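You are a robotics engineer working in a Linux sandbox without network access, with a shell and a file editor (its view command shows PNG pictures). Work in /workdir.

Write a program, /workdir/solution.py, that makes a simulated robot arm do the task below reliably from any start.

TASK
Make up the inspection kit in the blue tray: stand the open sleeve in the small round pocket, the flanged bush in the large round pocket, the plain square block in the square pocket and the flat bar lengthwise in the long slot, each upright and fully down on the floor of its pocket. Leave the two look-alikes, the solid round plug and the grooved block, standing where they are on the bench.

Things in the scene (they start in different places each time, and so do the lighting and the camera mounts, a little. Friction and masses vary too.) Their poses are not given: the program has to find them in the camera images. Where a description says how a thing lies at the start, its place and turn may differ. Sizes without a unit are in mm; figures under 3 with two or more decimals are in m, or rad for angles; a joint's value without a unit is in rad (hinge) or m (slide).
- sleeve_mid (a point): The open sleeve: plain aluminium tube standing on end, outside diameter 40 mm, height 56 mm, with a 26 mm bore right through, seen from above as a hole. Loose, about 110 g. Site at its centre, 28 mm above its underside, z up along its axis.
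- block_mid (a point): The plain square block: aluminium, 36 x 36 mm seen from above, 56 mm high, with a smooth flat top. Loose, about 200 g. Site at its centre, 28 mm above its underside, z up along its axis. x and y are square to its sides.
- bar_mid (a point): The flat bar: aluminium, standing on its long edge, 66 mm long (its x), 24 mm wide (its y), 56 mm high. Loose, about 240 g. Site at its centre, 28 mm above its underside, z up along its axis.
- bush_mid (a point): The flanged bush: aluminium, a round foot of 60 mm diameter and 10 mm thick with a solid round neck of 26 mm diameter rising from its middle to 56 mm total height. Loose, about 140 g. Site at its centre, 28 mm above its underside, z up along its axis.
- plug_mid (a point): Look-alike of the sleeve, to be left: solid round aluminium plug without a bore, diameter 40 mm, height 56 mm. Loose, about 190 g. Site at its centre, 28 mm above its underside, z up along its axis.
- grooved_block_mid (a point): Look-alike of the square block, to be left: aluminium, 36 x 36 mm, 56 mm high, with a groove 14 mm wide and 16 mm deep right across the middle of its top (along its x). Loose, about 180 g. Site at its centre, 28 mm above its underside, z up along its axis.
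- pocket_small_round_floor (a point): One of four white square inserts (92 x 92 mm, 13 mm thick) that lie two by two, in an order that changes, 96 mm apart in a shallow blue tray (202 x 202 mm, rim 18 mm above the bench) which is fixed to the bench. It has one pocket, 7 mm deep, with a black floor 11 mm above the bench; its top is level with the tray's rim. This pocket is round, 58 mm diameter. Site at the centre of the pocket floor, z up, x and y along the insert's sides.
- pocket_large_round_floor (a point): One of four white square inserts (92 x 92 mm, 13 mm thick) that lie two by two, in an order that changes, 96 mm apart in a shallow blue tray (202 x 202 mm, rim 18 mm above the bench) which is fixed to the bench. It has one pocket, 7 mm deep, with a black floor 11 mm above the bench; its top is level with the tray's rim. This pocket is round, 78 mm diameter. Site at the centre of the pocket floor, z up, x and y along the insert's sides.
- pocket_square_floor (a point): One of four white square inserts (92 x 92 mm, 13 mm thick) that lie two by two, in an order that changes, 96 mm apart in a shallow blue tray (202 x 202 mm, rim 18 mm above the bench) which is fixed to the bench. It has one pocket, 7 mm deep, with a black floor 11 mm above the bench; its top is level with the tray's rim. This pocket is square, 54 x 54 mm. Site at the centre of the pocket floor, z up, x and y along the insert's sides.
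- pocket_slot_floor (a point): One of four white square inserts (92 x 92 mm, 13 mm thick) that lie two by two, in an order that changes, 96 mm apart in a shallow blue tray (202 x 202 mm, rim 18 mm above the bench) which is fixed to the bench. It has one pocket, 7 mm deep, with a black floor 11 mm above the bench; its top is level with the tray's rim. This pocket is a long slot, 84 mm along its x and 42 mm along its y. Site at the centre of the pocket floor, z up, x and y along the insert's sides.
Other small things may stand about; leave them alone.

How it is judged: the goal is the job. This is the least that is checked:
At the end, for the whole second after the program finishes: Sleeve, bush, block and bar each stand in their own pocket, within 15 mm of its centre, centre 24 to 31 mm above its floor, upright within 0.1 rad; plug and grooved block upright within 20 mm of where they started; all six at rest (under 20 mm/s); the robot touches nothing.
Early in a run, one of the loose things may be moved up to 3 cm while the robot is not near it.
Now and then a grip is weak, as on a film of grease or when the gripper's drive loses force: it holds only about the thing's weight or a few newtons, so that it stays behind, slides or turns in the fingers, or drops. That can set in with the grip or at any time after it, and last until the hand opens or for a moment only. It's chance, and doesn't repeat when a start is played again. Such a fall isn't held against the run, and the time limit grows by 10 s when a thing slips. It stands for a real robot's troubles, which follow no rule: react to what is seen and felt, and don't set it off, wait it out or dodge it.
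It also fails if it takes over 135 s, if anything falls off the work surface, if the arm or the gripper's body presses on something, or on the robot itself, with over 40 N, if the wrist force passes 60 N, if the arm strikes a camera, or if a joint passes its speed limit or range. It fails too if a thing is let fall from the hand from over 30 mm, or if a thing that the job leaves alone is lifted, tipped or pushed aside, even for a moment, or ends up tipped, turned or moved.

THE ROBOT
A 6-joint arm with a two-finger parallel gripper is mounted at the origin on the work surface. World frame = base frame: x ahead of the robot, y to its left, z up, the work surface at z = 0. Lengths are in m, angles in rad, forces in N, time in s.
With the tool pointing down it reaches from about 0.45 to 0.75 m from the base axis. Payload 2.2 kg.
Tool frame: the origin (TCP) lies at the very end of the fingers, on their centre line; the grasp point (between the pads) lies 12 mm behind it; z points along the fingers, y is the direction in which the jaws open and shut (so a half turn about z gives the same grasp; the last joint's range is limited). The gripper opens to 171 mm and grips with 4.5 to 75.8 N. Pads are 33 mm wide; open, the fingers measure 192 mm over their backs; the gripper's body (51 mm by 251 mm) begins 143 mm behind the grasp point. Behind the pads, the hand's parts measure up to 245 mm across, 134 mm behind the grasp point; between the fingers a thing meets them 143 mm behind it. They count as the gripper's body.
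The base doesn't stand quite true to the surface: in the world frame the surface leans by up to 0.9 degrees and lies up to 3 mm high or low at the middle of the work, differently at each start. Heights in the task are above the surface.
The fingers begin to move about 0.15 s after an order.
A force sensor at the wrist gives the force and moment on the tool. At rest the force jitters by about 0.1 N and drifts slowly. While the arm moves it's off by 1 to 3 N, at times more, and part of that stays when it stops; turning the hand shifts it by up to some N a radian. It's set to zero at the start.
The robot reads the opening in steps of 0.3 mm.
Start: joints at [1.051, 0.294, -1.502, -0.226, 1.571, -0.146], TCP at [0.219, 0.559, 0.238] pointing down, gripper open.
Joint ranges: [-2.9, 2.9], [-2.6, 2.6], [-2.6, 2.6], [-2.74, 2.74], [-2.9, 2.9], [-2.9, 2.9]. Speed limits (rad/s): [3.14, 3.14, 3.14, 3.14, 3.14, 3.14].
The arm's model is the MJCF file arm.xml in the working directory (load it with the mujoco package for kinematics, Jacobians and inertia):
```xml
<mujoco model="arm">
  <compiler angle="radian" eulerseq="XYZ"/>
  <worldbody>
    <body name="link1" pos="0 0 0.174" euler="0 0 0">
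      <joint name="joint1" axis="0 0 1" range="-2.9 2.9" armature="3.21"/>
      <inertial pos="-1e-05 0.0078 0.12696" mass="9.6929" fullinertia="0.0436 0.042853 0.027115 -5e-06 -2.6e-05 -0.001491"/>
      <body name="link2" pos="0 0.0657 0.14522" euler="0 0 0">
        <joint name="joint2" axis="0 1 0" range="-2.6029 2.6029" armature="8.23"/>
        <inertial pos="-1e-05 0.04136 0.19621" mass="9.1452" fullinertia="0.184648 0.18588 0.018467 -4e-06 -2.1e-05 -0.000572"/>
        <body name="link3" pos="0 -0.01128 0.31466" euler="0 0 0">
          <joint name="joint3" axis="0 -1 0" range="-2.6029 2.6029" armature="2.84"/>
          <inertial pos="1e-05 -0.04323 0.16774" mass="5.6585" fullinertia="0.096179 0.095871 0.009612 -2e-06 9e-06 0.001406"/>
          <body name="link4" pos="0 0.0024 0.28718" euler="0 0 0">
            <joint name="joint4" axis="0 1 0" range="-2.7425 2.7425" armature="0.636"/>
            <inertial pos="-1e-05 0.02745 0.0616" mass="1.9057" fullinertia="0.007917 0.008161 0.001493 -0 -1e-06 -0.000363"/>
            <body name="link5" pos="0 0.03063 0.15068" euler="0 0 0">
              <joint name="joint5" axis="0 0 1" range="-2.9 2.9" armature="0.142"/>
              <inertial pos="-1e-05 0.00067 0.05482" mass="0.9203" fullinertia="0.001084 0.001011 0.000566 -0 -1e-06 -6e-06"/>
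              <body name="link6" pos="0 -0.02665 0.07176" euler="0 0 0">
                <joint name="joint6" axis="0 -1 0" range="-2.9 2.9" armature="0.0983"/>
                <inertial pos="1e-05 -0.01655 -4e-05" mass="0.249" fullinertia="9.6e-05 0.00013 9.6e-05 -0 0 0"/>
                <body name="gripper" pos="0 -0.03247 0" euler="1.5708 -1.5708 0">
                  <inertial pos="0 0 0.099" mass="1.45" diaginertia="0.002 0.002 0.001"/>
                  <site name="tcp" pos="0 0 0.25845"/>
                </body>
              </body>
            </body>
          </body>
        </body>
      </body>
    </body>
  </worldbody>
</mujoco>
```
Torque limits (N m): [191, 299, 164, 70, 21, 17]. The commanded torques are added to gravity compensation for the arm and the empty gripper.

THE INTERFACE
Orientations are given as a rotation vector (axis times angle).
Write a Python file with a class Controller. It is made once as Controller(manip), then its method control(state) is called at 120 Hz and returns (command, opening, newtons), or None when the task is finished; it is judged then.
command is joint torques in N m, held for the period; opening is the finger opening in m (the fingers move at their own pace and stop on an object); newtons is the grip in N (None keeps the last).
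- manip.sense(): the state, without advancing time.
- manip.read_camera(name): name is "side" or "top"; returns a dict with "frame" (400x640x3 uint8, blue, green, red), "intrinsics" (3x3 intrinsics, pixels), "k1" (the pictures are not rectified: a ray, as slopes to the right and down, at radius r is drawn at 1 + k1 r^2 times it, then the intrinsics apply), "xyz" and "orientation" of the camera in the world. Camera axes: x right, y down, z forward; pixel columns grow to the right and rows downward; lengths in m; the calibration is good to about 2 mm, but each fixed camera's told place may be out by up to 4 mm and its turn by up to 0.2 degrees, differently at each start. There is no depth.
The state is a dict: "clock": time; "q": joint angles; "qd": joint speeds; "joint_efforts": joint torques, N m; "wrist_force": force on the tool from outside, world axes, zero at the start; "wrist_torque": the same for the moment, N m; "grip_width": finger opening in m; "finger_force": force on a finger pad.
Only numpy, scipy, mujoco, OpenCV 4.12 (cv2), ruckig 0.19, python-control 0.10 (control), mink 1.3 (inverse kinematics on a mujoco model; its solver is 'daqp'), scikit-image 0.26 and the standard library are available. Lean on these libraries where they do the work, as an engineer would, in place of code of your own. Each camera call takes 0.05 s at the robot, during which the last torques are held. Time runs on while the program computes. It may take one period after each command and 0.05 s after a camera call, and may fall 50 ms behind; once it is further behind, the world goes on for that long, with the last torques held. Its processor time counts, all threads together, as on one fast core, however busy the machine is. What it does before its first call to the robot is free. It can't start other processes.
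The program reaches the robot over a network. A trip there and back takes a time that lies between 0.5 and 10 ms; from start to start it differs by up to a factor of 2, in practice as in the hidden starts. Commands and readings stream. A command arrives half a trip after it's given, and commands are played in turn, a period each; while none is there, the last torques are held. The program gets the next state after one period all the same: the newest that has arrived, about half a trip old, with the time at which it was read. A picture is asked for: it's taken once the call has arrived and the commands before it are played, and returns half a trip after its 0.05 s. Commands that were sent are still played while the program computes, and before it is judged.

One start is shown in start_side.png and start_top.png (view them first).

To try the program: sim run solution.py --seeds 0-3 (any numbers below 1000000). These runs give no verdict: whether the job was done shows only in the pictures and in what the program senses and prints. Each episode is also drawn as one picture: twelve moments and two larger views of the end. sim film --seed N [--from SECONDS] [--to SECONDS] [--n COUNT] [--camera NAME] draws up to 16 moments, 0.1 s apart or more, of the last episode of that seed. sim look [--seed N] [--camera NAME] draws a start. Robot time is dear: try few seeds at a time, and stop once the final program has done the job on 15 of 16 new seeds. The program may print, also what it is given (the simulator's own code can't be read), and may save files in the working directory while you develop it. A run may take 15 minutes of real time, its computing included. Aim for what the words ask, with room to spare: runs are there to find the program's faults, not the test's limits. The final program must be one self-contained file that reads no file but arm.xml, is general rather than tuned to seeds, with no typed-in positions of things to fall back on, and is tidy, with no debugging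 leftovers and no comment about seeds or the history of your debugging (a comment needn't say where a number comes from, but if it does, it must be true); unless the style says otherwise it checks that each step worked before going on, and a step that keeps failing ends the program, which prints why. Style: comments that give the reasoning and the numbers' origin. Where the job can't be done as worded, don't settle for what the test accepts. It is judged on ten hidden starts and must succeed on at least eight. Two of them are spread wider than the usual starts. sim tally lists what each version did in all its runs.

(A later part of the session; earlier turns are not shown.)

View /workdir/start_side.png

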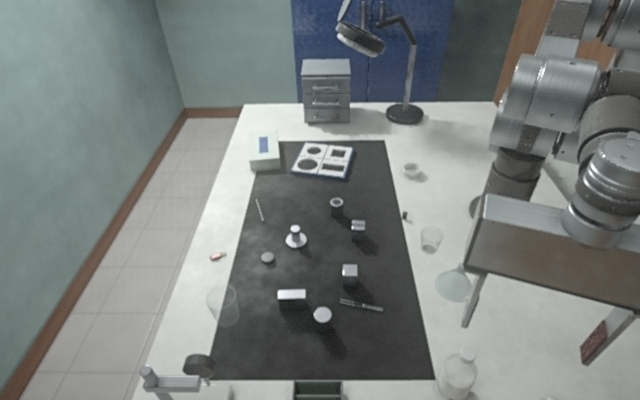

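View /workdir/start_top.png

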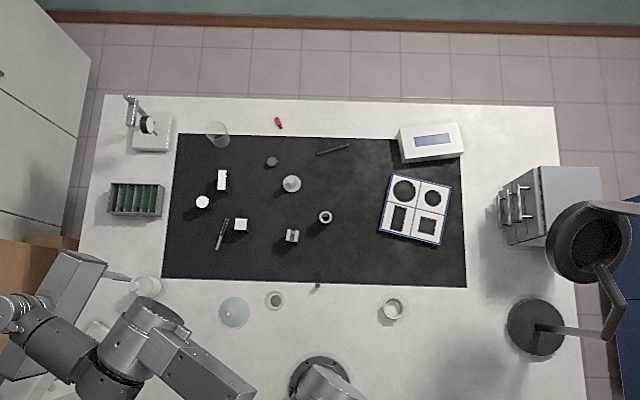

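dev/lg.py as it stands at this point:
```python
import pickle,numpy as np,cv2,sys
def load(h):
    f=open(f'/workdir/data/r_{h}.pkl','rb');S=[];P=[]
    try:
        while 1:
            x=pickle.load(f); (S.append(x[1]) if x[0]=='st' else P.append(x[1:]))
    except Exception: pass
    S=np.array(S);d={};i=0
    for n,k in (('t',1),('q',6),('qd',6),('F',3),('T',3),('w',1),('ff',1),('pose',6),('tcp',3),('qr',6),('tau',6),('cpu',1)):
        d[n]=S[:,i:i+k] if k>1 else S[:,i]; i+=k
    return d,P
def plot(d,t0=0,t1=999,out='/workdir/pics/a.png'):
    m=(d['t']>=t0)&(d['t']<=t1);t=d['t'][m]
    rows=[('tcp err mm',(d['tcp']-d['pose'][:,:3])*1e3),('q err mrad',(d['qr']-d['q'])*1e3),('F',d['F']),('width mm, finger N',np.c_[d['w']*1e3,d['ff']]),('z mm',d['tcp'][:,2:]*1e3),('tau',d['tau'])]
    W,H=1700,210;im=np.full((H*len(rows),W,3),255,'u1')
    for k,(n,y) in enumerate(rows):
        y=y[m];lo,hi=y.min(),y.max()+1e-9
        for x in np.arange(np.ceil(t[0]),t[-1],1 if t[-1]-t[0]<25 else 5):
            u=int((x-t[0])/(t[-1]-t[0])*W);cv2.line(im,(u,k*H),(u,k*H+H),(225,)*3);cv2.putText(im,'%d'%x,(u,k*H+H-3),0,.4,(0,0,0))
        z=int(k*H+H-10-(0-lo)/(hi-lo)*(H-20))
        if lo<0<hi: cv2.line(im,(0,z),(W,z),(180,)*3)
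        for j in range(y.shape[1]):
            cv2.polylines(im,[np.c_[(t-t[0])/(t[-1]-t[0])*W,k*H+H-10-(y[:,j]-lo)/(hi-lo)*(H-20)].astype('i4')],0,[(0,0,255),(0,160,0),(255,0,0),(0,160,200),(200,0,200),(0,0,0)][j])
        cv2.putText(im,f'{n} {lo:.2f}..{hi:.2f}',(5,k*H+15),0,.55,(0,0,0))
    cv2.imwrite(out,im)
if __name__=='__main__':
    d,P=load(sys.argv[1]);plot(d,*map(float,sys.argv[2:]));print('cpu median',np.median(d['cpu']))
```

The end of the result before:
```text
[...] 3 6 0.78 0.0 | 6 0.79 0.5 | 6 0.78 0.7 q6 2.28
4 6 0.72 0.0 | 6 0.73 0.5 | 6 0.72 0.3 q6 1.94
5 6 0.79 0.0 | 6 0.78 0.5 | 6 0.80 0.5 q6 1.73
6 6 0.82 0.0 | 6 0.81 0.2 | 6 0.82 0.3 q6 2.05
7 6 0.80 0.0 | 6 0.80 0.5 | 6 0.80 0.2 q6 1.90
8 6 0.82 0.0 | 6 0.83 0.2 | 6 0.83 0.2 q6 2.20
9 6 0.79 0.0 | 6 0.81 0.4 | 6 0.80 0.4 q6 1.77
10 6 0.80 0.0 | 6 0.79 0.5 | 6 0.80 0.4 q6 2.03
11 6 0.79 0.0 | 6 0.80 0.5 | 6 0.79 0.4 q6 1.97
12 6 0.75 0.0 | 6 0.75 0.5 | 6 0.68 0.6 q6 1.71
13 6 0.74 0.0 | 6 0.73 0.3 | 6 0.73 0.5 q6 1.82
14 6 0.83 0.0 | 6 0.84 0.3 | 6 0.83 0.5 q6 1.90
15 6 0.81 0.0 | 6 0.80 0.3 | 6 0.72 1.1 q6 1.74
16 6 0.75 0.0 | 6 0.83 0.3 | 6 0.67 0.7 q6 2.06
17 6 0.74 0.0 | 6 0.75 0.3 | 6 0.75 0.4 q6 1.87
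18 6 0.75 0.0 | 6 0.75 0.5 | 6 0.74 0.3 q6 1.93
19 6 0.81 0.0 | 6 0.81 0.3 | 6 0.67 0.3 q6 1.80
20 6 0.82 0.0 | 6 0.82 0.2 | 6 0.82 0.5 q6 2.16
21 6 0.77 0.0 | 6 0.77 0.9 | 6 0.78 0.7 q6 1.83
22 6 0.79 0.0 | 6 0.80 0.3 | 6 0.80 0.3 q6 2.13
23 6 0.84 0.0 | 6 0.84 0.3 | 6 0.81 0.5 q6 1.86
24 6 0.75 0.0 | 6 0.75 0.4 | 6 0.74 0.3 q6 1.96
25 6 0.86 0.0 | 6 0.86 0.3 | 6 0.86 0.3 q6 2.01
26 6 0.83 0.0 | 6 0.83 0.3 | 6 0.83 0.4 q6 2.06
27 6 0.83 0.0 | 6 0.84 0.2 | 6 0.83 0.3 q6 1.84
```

```bash
cd /workdir; md5sum solution.py; cat > dev/sheet.py <<'E'
import sys,glob,cv2,numpy as np,os
t=[]
for s in sys.argv[1:]:
    f=max(glob.glob(f'/workdir/pics/film_*_{s}.png'),key=os.path.getmtime); im=cv2.imread(f)
    a=cv2.resize(im[0:225,0:300][60:215,70:230],(372,360),interpolation=cv2.INTER_CUBIC)
    top=cv2.resize(im[675:,:600][130:330,130:490],(648,360),interpolation=cv2.INTER_CUBIC)
    side=cv2.resize(im[675:,600:][120:430,140:460],(372,360),interpolation=cv2.INTER_CUBIC)
    t.append(cv2.putText(np.hstack([a,side,top]),s,(5,25),0,.8,(0,255,255),2))
cv2.imwrite('/workdir/pics/a.png',np.vstack(t))
E
sim run solution.py --seeds 100-103; python dev/sheet.py 100 101 102 103
```

View /workdir/pics/a.png

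```text
6573536a57dcd21decdff557f22641d6  solution.py
seed 100: ran (71.89 s, 3.31 s of it while the program computed)
  peaks (forces smoothed over 0.04 s; joint_speed as a share of its limit): {'wrist_N': 6.4, 'joint_speed': 0.4}
  printed:
      0.0 s: fetching the block
      3.9 s: something has moved; looking again
      5.9 s: fetching the block
     21.7 s: the block is in its pocket
     21.7 s: fetching the sleeve
     37.6 s: the sleeve is in its pocket
     37.6 s: fetching the bar
     54.3 s: the bar is in its pocket
     54.3 s: fetching the bush
     70.1 s: the bush is in its pocket
     70.1 s: the kit is complete
seed 101: ran (98.22 s, 3.69 s of it while the program computed)
  peaks (forces smoothed over 0.04 s; joint_speed as a share of its limit): {'wrist_N': 5.73, 'joint_speed': 0.44}
  printed:
      0.0 s: fetching the bar
      4.4 s: something has moved; looking again
      7.0 s: fetching the bar
     14.1 s: the bar slipped
     19.8 s: fetching the bar
     35.9 s: the bar is in its pocket
     35.9 s: fetching the block
     41.0 s: the block slipped as it was lifted
     44.4 s: fetching the block
     63.4 s: the block is in its pocket
     63.4 s: fetching the bush
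     81.4 s: the bush is in its pocket
     81.4 s: fetching the sleeve
     96.4 s: the sleeve is in its pocket
     96.4 s: the kit is complete
seed 102: ran (76.58 s, 3.18 s of it while the program computed)
  peaks (forces smoothed over 0.04 s; joint_speed as a share of its limit): {'wrist_N': 5.09, 'joint_speed': 0.43}
  printed:
      0.0 s: fetching the sleeve
      4.6 s: something has moved; looking again
      7.5 s: fetching the sleeve
     24.7 s: the sleeve is in its pocket
     24.7 s: fetching the bar
     45.0 s: the bar is in its pocket
     45.0 s: fetching the bush
     60.1 s: the bush is in its pocket
     60.1 s: fetching the block
     74.8 s: the block is in its pocket
     74.8 s: the kit is complete
seed 103: ran (77.38 s, 3.59 s of it while the program computed)
  peaks (forces smoothed over 0.04 s; joint_speed as a share of its limit): {'wrist_N': 7.75, 'joint_speed': 0.47}
  printed:
      0.0 s: fetching the bush
      4.4 s: something has moved; looking again
      7.1 s: fetching the sleeve
     24.2 s: the sleeve is in its pocket
     24.2 s: fetching the bush
     43.9 s: the bush is in its pocket
     43.9 s: fetching the block
     60.6 s: the block is in its pocket
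     60.6 s: fetching the bar
     75.6 s: the bar is in its pocket
     75.6 s: the kit is complete
seed 100 drawn, picture: /workdir/pics/film_47_100.png
seed 101 drawn, picture: /workdir/pics/film_47_101.png
seed 102 drawn, picture: /workdir/pics/film_47_102.png
seed 103 drawn, picture: /workdir/pics/film_47_103.png
4 run
```

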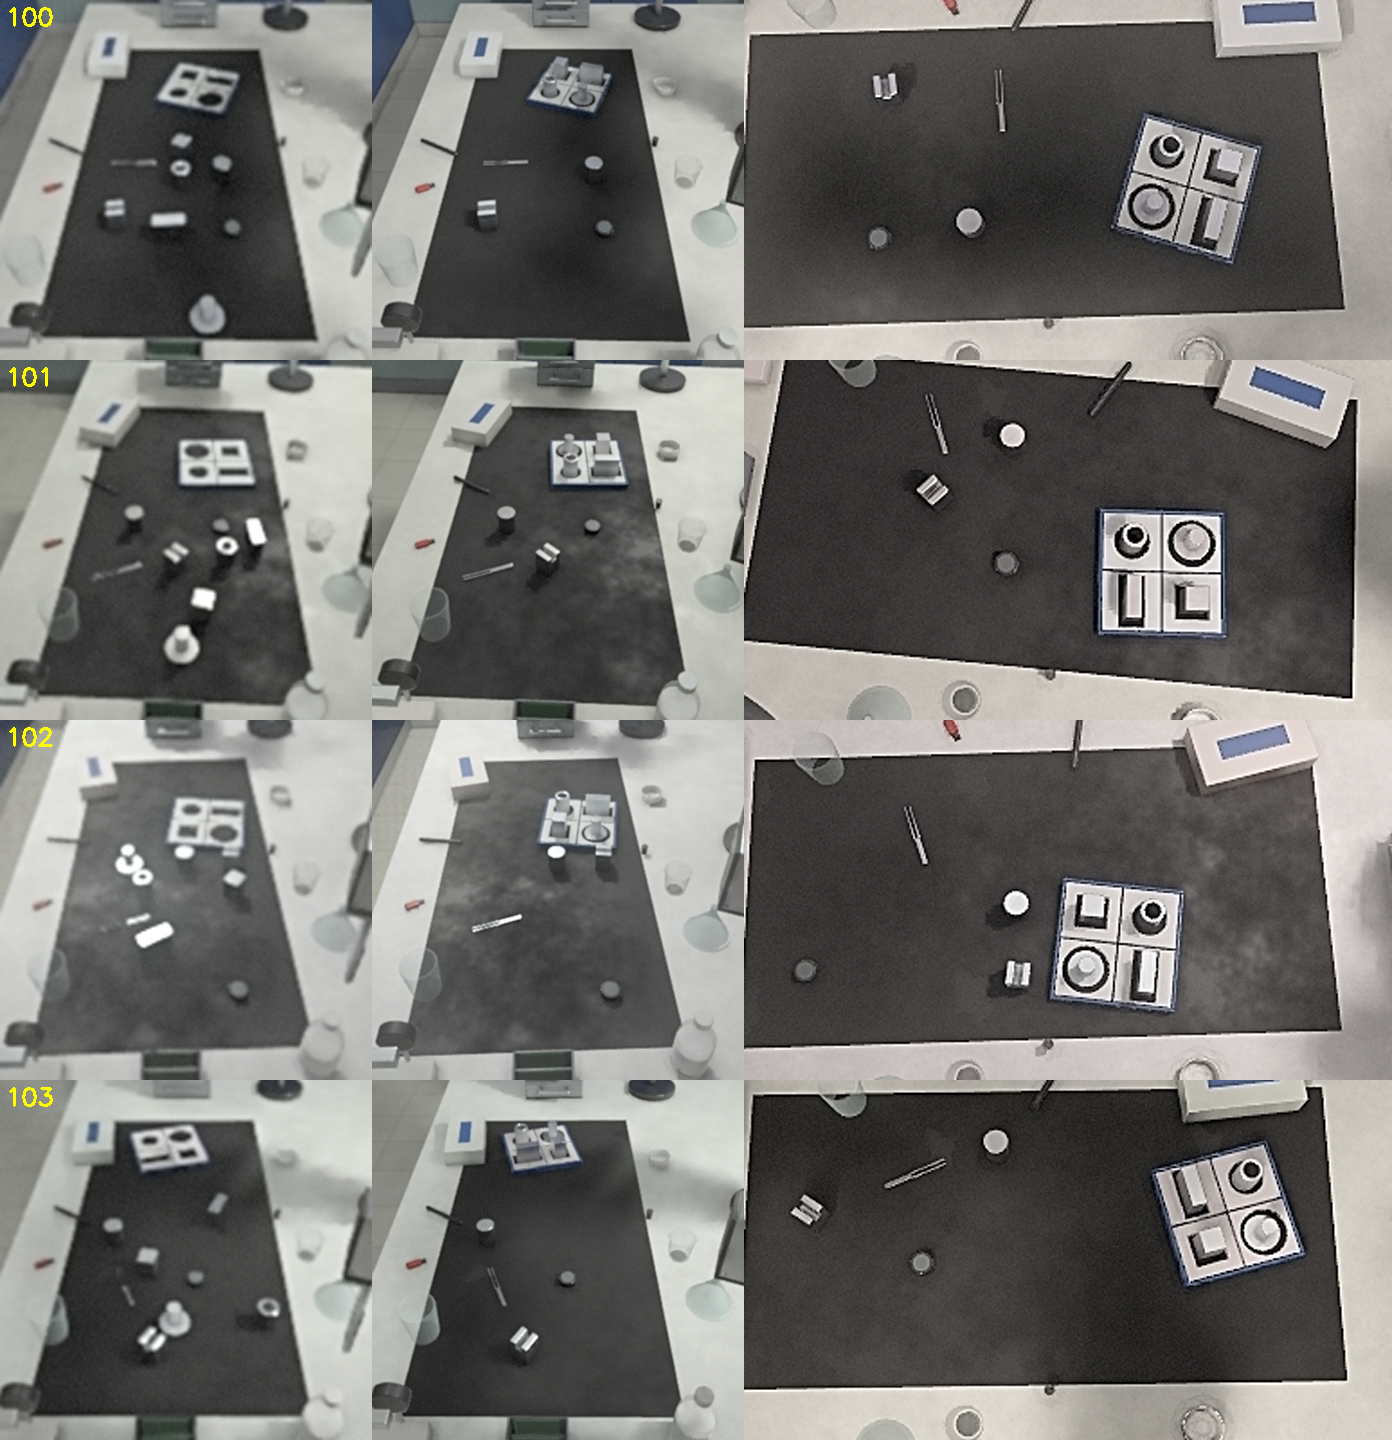

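```bash
cd /workdir; sim run solution.py --seeds 104-107 | grep -v "fetching\|drawn"; python dev/sheet.py 104 105 106 107
```

View /workdir/pics/a.png

```text
seed 104: ran (94.76 s, 4.06 s of it while the program computed)
  peaks (forces smoothed over 0.04 s; joint_speed as a share of its limit): {'wrist_N': 6.52, 'joint_speed': 0.41}
  printed:
      6.2 s: the block slipped as it was lifted
     27.1 s: the block is in its pocket
     45.7 s: the sleeve is in its pocket
     53.6 s: the bush slipped
     74.8 s: the bush is in its pocket
     93.0 s: the bar is in its pocket
     93.0 s: the kit is complete
seed 105: ran (75.75 s, 3.56 s of it while the program computed)
  peaks (forces smoothed over 0.04 s; joint_speed as a share of its limit): {'wrist_N': 6.64, 'joint_speed': 0.43}
  printed:
      4.4 s: something has moved; looking again
     23.8 s: the sleeve is in its pocket
     40.6 s: the block is in its pocket
     57.1 s: the bush is in its pocket
     74.0 s: the bar is in its pocket
     74.0 s: the kit is complete
seed 106: ran (67.88 s, 2.18 s of it while the program computed)
  peaks (forces smoothed over 0.04 s; joint_speed as a share of its limit): {'wrist_N': 7.12, 'joint_speed': 0.33}
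  printed:
     16.6 s: the bar is in its pocket
     35.5 s: the sleeve is in its pocket
     50.9 s: the bush is in its pocket
     66.1 s: the block is in its pocket
     66.1 s: the kit is complete
seed 107: ran (99.92 s, 3.73 s of it while the program computed)
  peaks (forces smoothed over 0.04 s; joint_speed as a share of its limit): {'wrist_N': 5.93, 'joint_speed': 0.45}
  printed:
      4.3 s: something has moved; looking again
     26.0 s: the block is in its pocket
     37.2 s: the bar slipped
     40.2 s: the bar touched 7 mm early; taking it back to the mat
     63.4 s: the bar is in its pocket
     80.0 s: the sleeve is in its pocket
     98.1 s: the bush is in its pocket
     98.1 s: the kit is complete
4 run
```

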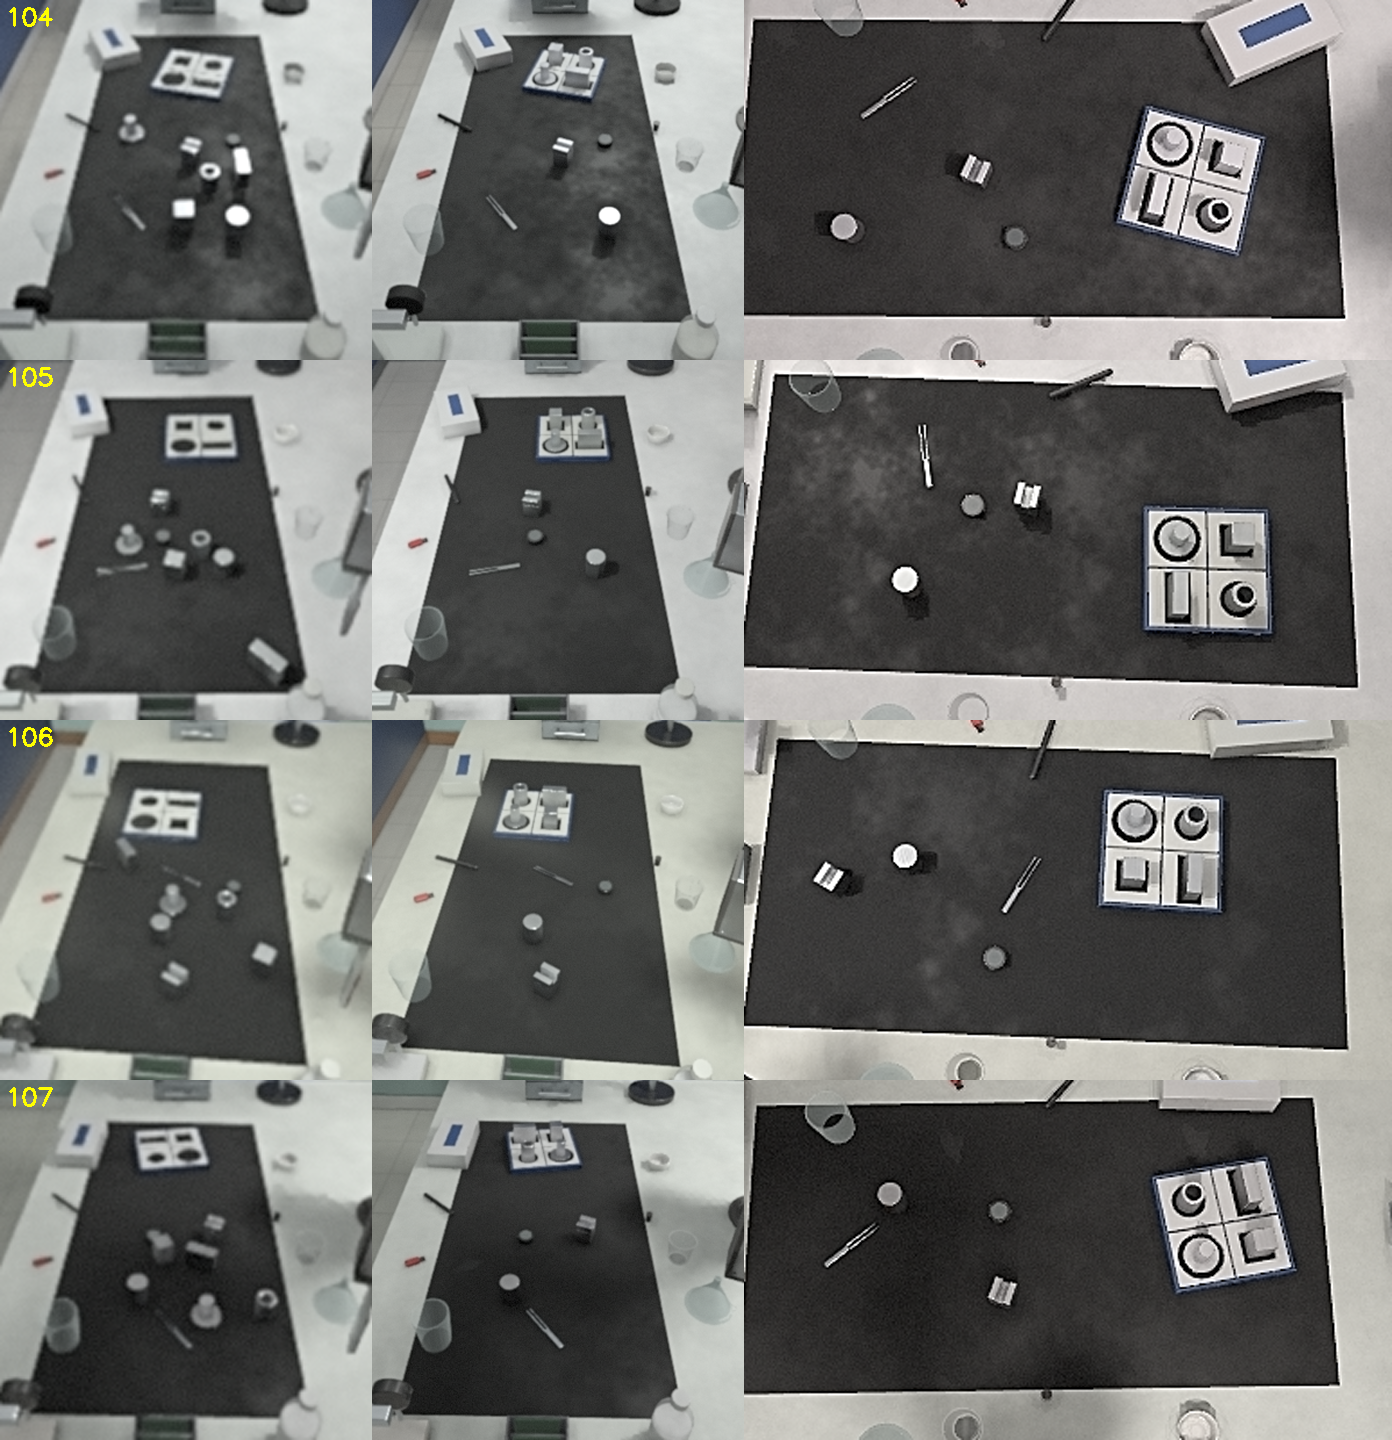

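```bash
cd /workdir; sim run solution.py --seeds 108-111 | grep -v "fetching\|drawn"; python dev/sheet.py 108 109 110 111
```

View /workdir/pics/a.png

```text
seed 108: ran (76.92 s, 2.99 s of it while the program computed)
  peaks (forces smoothed over 0.04 s; joint_speed as a share of its limit): {'wrist_N': 6.16, 'joint_speed': 0.37}
  printed:
      4.4 s: something has moved; looking again
     25.5 s: the bush is in its pocket
     41.0 s: the bar is in its pocket
     57.4 s: the sleeve is in its pocket
     75.1 s: the block is in its pocket
     75.1 s: the kit is complete
seed 109: ran (77.31 s, 3.1 s of it while the program computed)
  peaks (forces smoothed over 0.04 s; joint_speed as a share of its limit): {'wrist_N': 6.15, 'joint_speed': 0.45}
  printed:
      9.4 s: the block slipped
     30.0 s: the block is in its pocket
     44.6 s: the bar is in its pocket
     58.7 s: the sleeve is in its pocket
     75.5 s: the bush is in its pocket
     75.5 s: the kit is complete
seed 110: ran (70.83 s, 2.33 s of it while the program computed)
  peaks (forces smoothed over 0.04 s; joint_speed as a share of its limit): {'wrist_N': 6.35, 'joint_speed': 0.33}
  printed:
     18.4 s: the bar is in its pocket
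     36.9 s: the block is in its pocket
     52.2 s: the sleeve is in its pocket
     69.0 s: the bush is in its pocket
     69.0 s: the kit is complete
seed 111: ran (68.42 s, 2.83 s of it while the program computed)
  peaks (forces smoothed over 0.04 s; joint_speed as a share of its limit): {'wrist_N': 6.38, 'joint_speed': 0.45}
  printed:
      3.8 s: something has moved; looking again
     21.6 s: the bar is in its pocket
     37.0 s: the block is in its pocket
     52.3 s: the sleeve is in its pocket
     66.6 s: the bush is in its pocket
     66.6 s: the kit is complete
4 run
```

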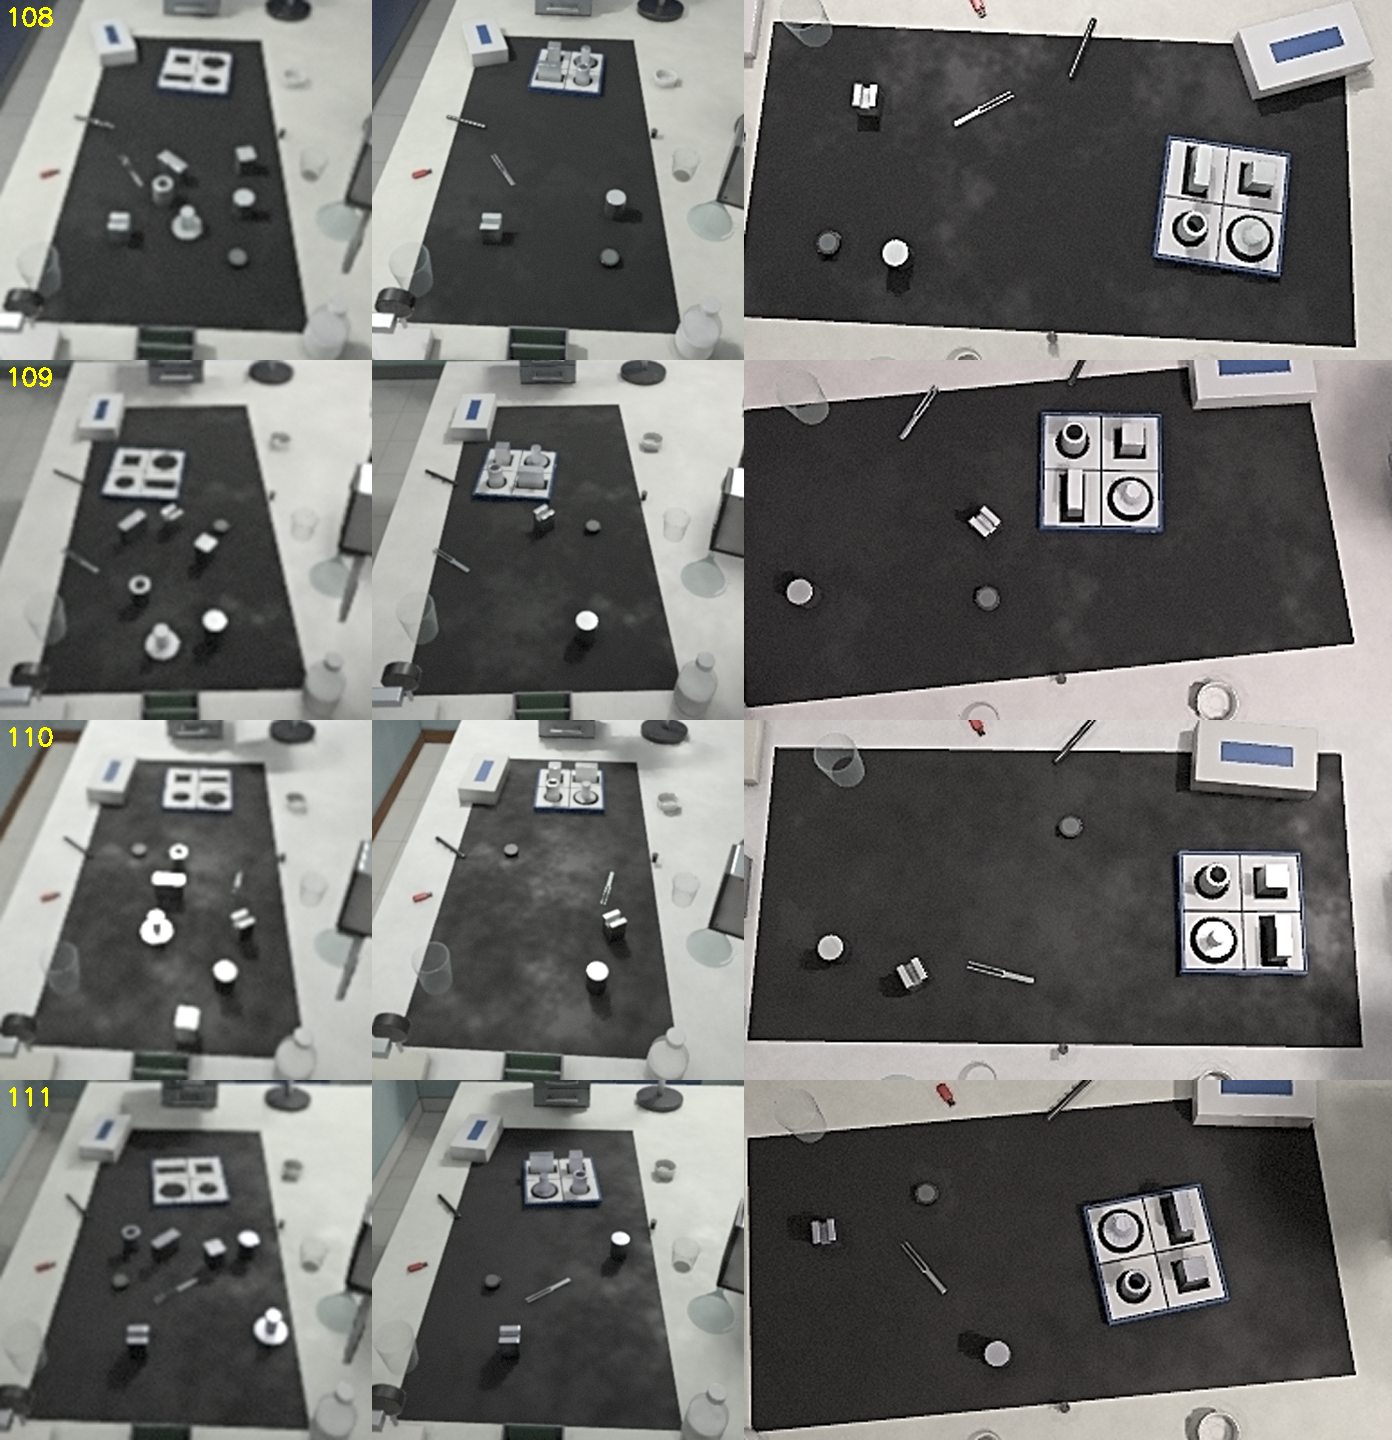

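```bash
cd /workdir; sim run solution.py --seeds 112-115 | grep -v "fetching\|drawn"; python dev/sheet.py 112 113 114 115; md5sum solution.py; sim tally
```

View /workdir/pics/a.png

```text
seed 112: ran (72.25 s, 3.53 s of it while the program computed)
  peaks (forces smoothed over 0.04 s; joint_speed as a share of its limit): {'wrist_N': 8.16, 'joint_speed': 0.38}
  printed:
      4.4 s: something has moved; looking again
     24.4 s: the block is in its pocket
     40.4 s: the bush is in its pocket
     54.8 s: the sleeve is in its pocket
     70.5 s: the bar is in its pocket
     70.5 s: the kit is complete
seed 113: ran (91.46 s, 2.7 s of it while the program computed)
  peaks (forces smoothed over 0.04 s; joint_speed as a share of its limit): {'wrist_N': 5.87, 'joint_speed': 0.42}
  printed:
     15.8 s: the bar is in its pocket
     31.6 s: the block is in its pocket
     37.7 s: the sleeve slipped as it was lifted
     48.2 s: the sleeve slipped as it was lifted
     72.4 s: the sleeve is in its pocket
     89.7 s: the bush is in its pocket
     89.7 s: the kit is complete
seed 114: ran (70.14 s, 3.02 s of it while the program computed)
  peaks (forces smoothed over 0.04 s; joint_speed as a share of its limit): {'wrist_N': 6.68, 'joint_speed': 0.42}
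  printed:
     16.0 s: the block is in its pocket
     34.7 s: the sleeve is in its pocket
     50.1 s: the bush is in its pocket
     68.4 s: the bar is in its pocket
     68.4 s: the kit is complete
seed 115: ran (79.83 s, 3.48 s of it while the program computed)
  peaks (forces smoothed over 0.04 s; joint_speed as a share of its limit): {'wrist_N': 6.17, 'joint_speed': 0.41}
  printed:
      4.7 s: something has moved; looking again
     23.3 s: the block is in its pocket
     39.2 s: the sleeve is in its pocket
     54.5 s: the bar is in its pocket
     59.4 s: the bush slipped as it was lifted
     78.0 s: the bush is in its pocket
     78.0 s: the kit is complete
4 run
6573536a57dcd21decdff557f22641d6  solution.py
version 1, dev/grab.py: 4 runs, on seeds 0-3; peak wrist force 3 N, highest fall 0 mm, largest shift of a thing to be left alone 0 mm
version 2, dev/grab.py: 24 runs, on seeds 4-27; peak wrist force 3 N, highest fall 0 mm, largest shift of a thing to be left alone 0 mm
version 3, logged.py: 1 runs, on seeds 0; peak wrist force 75 N, highest fall 0 mm, largest shift of a thing to be left alone 2 mm
version 4, logged.py: 1 runs, on seeds 0; peak wrist force 7 N, highest fall 0 mm, largest shift of a thing to be left alone 0 mm
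version 5, logged.py: 6 runs, on seeds 1-6; peak wrist force 7 N, highest fall 0 mm, largest shift of a thing to be left alone 0 mm
version 6, inj1.py: 1 runs, on seeds 7; peak wrist force 8 N, highest fall 11 mm, largest shift of a thing to be left alone 0 mm
version 7, inj2.py: 2 runs, on seeds 8-9; peak wrist force 6 N, highest fall 12 mm, largest shift of a thing to be left alone 0 mm
version 8, inj1.py: 1 runs, on seeds 10; peak wrist force 7 N, highest fall 15 mm, largest shift of a thing to be left alone 0 mm
version 9, inj2.py: 2 runs, on seeds 11-12; peak wrist force 7 N, highest fall 4 mm, largest shift of a thing to be left alone 0 mm
version 10, inj1.py: 1 runs, on seeds 13; peak wrist force 6 N, highest fall 0 mm, largest shift of a thing to be left alone 0 mm
version 11, solution.py as it stands: 16 runs, on seeds 100-115; peak wrist force 8 N, highest fall 0 mm, largest shift of a thing to be left alone 0 mm
```

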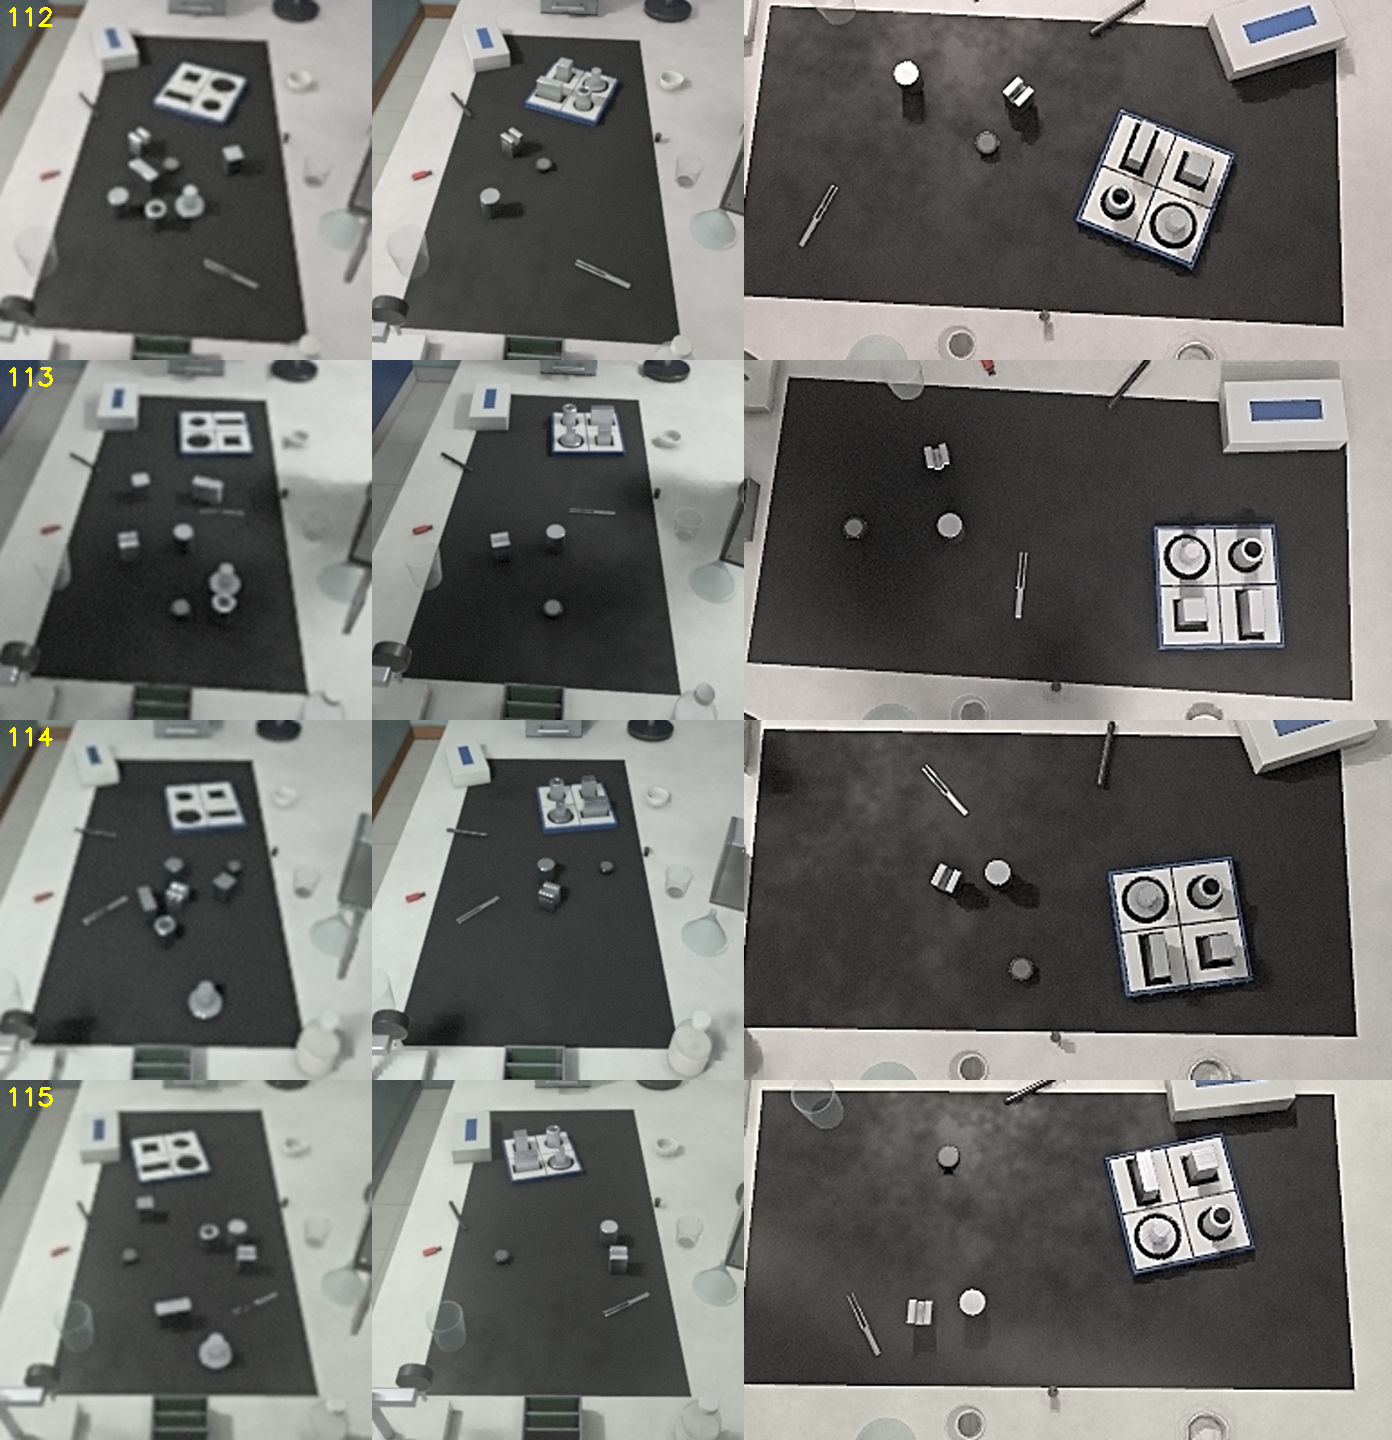

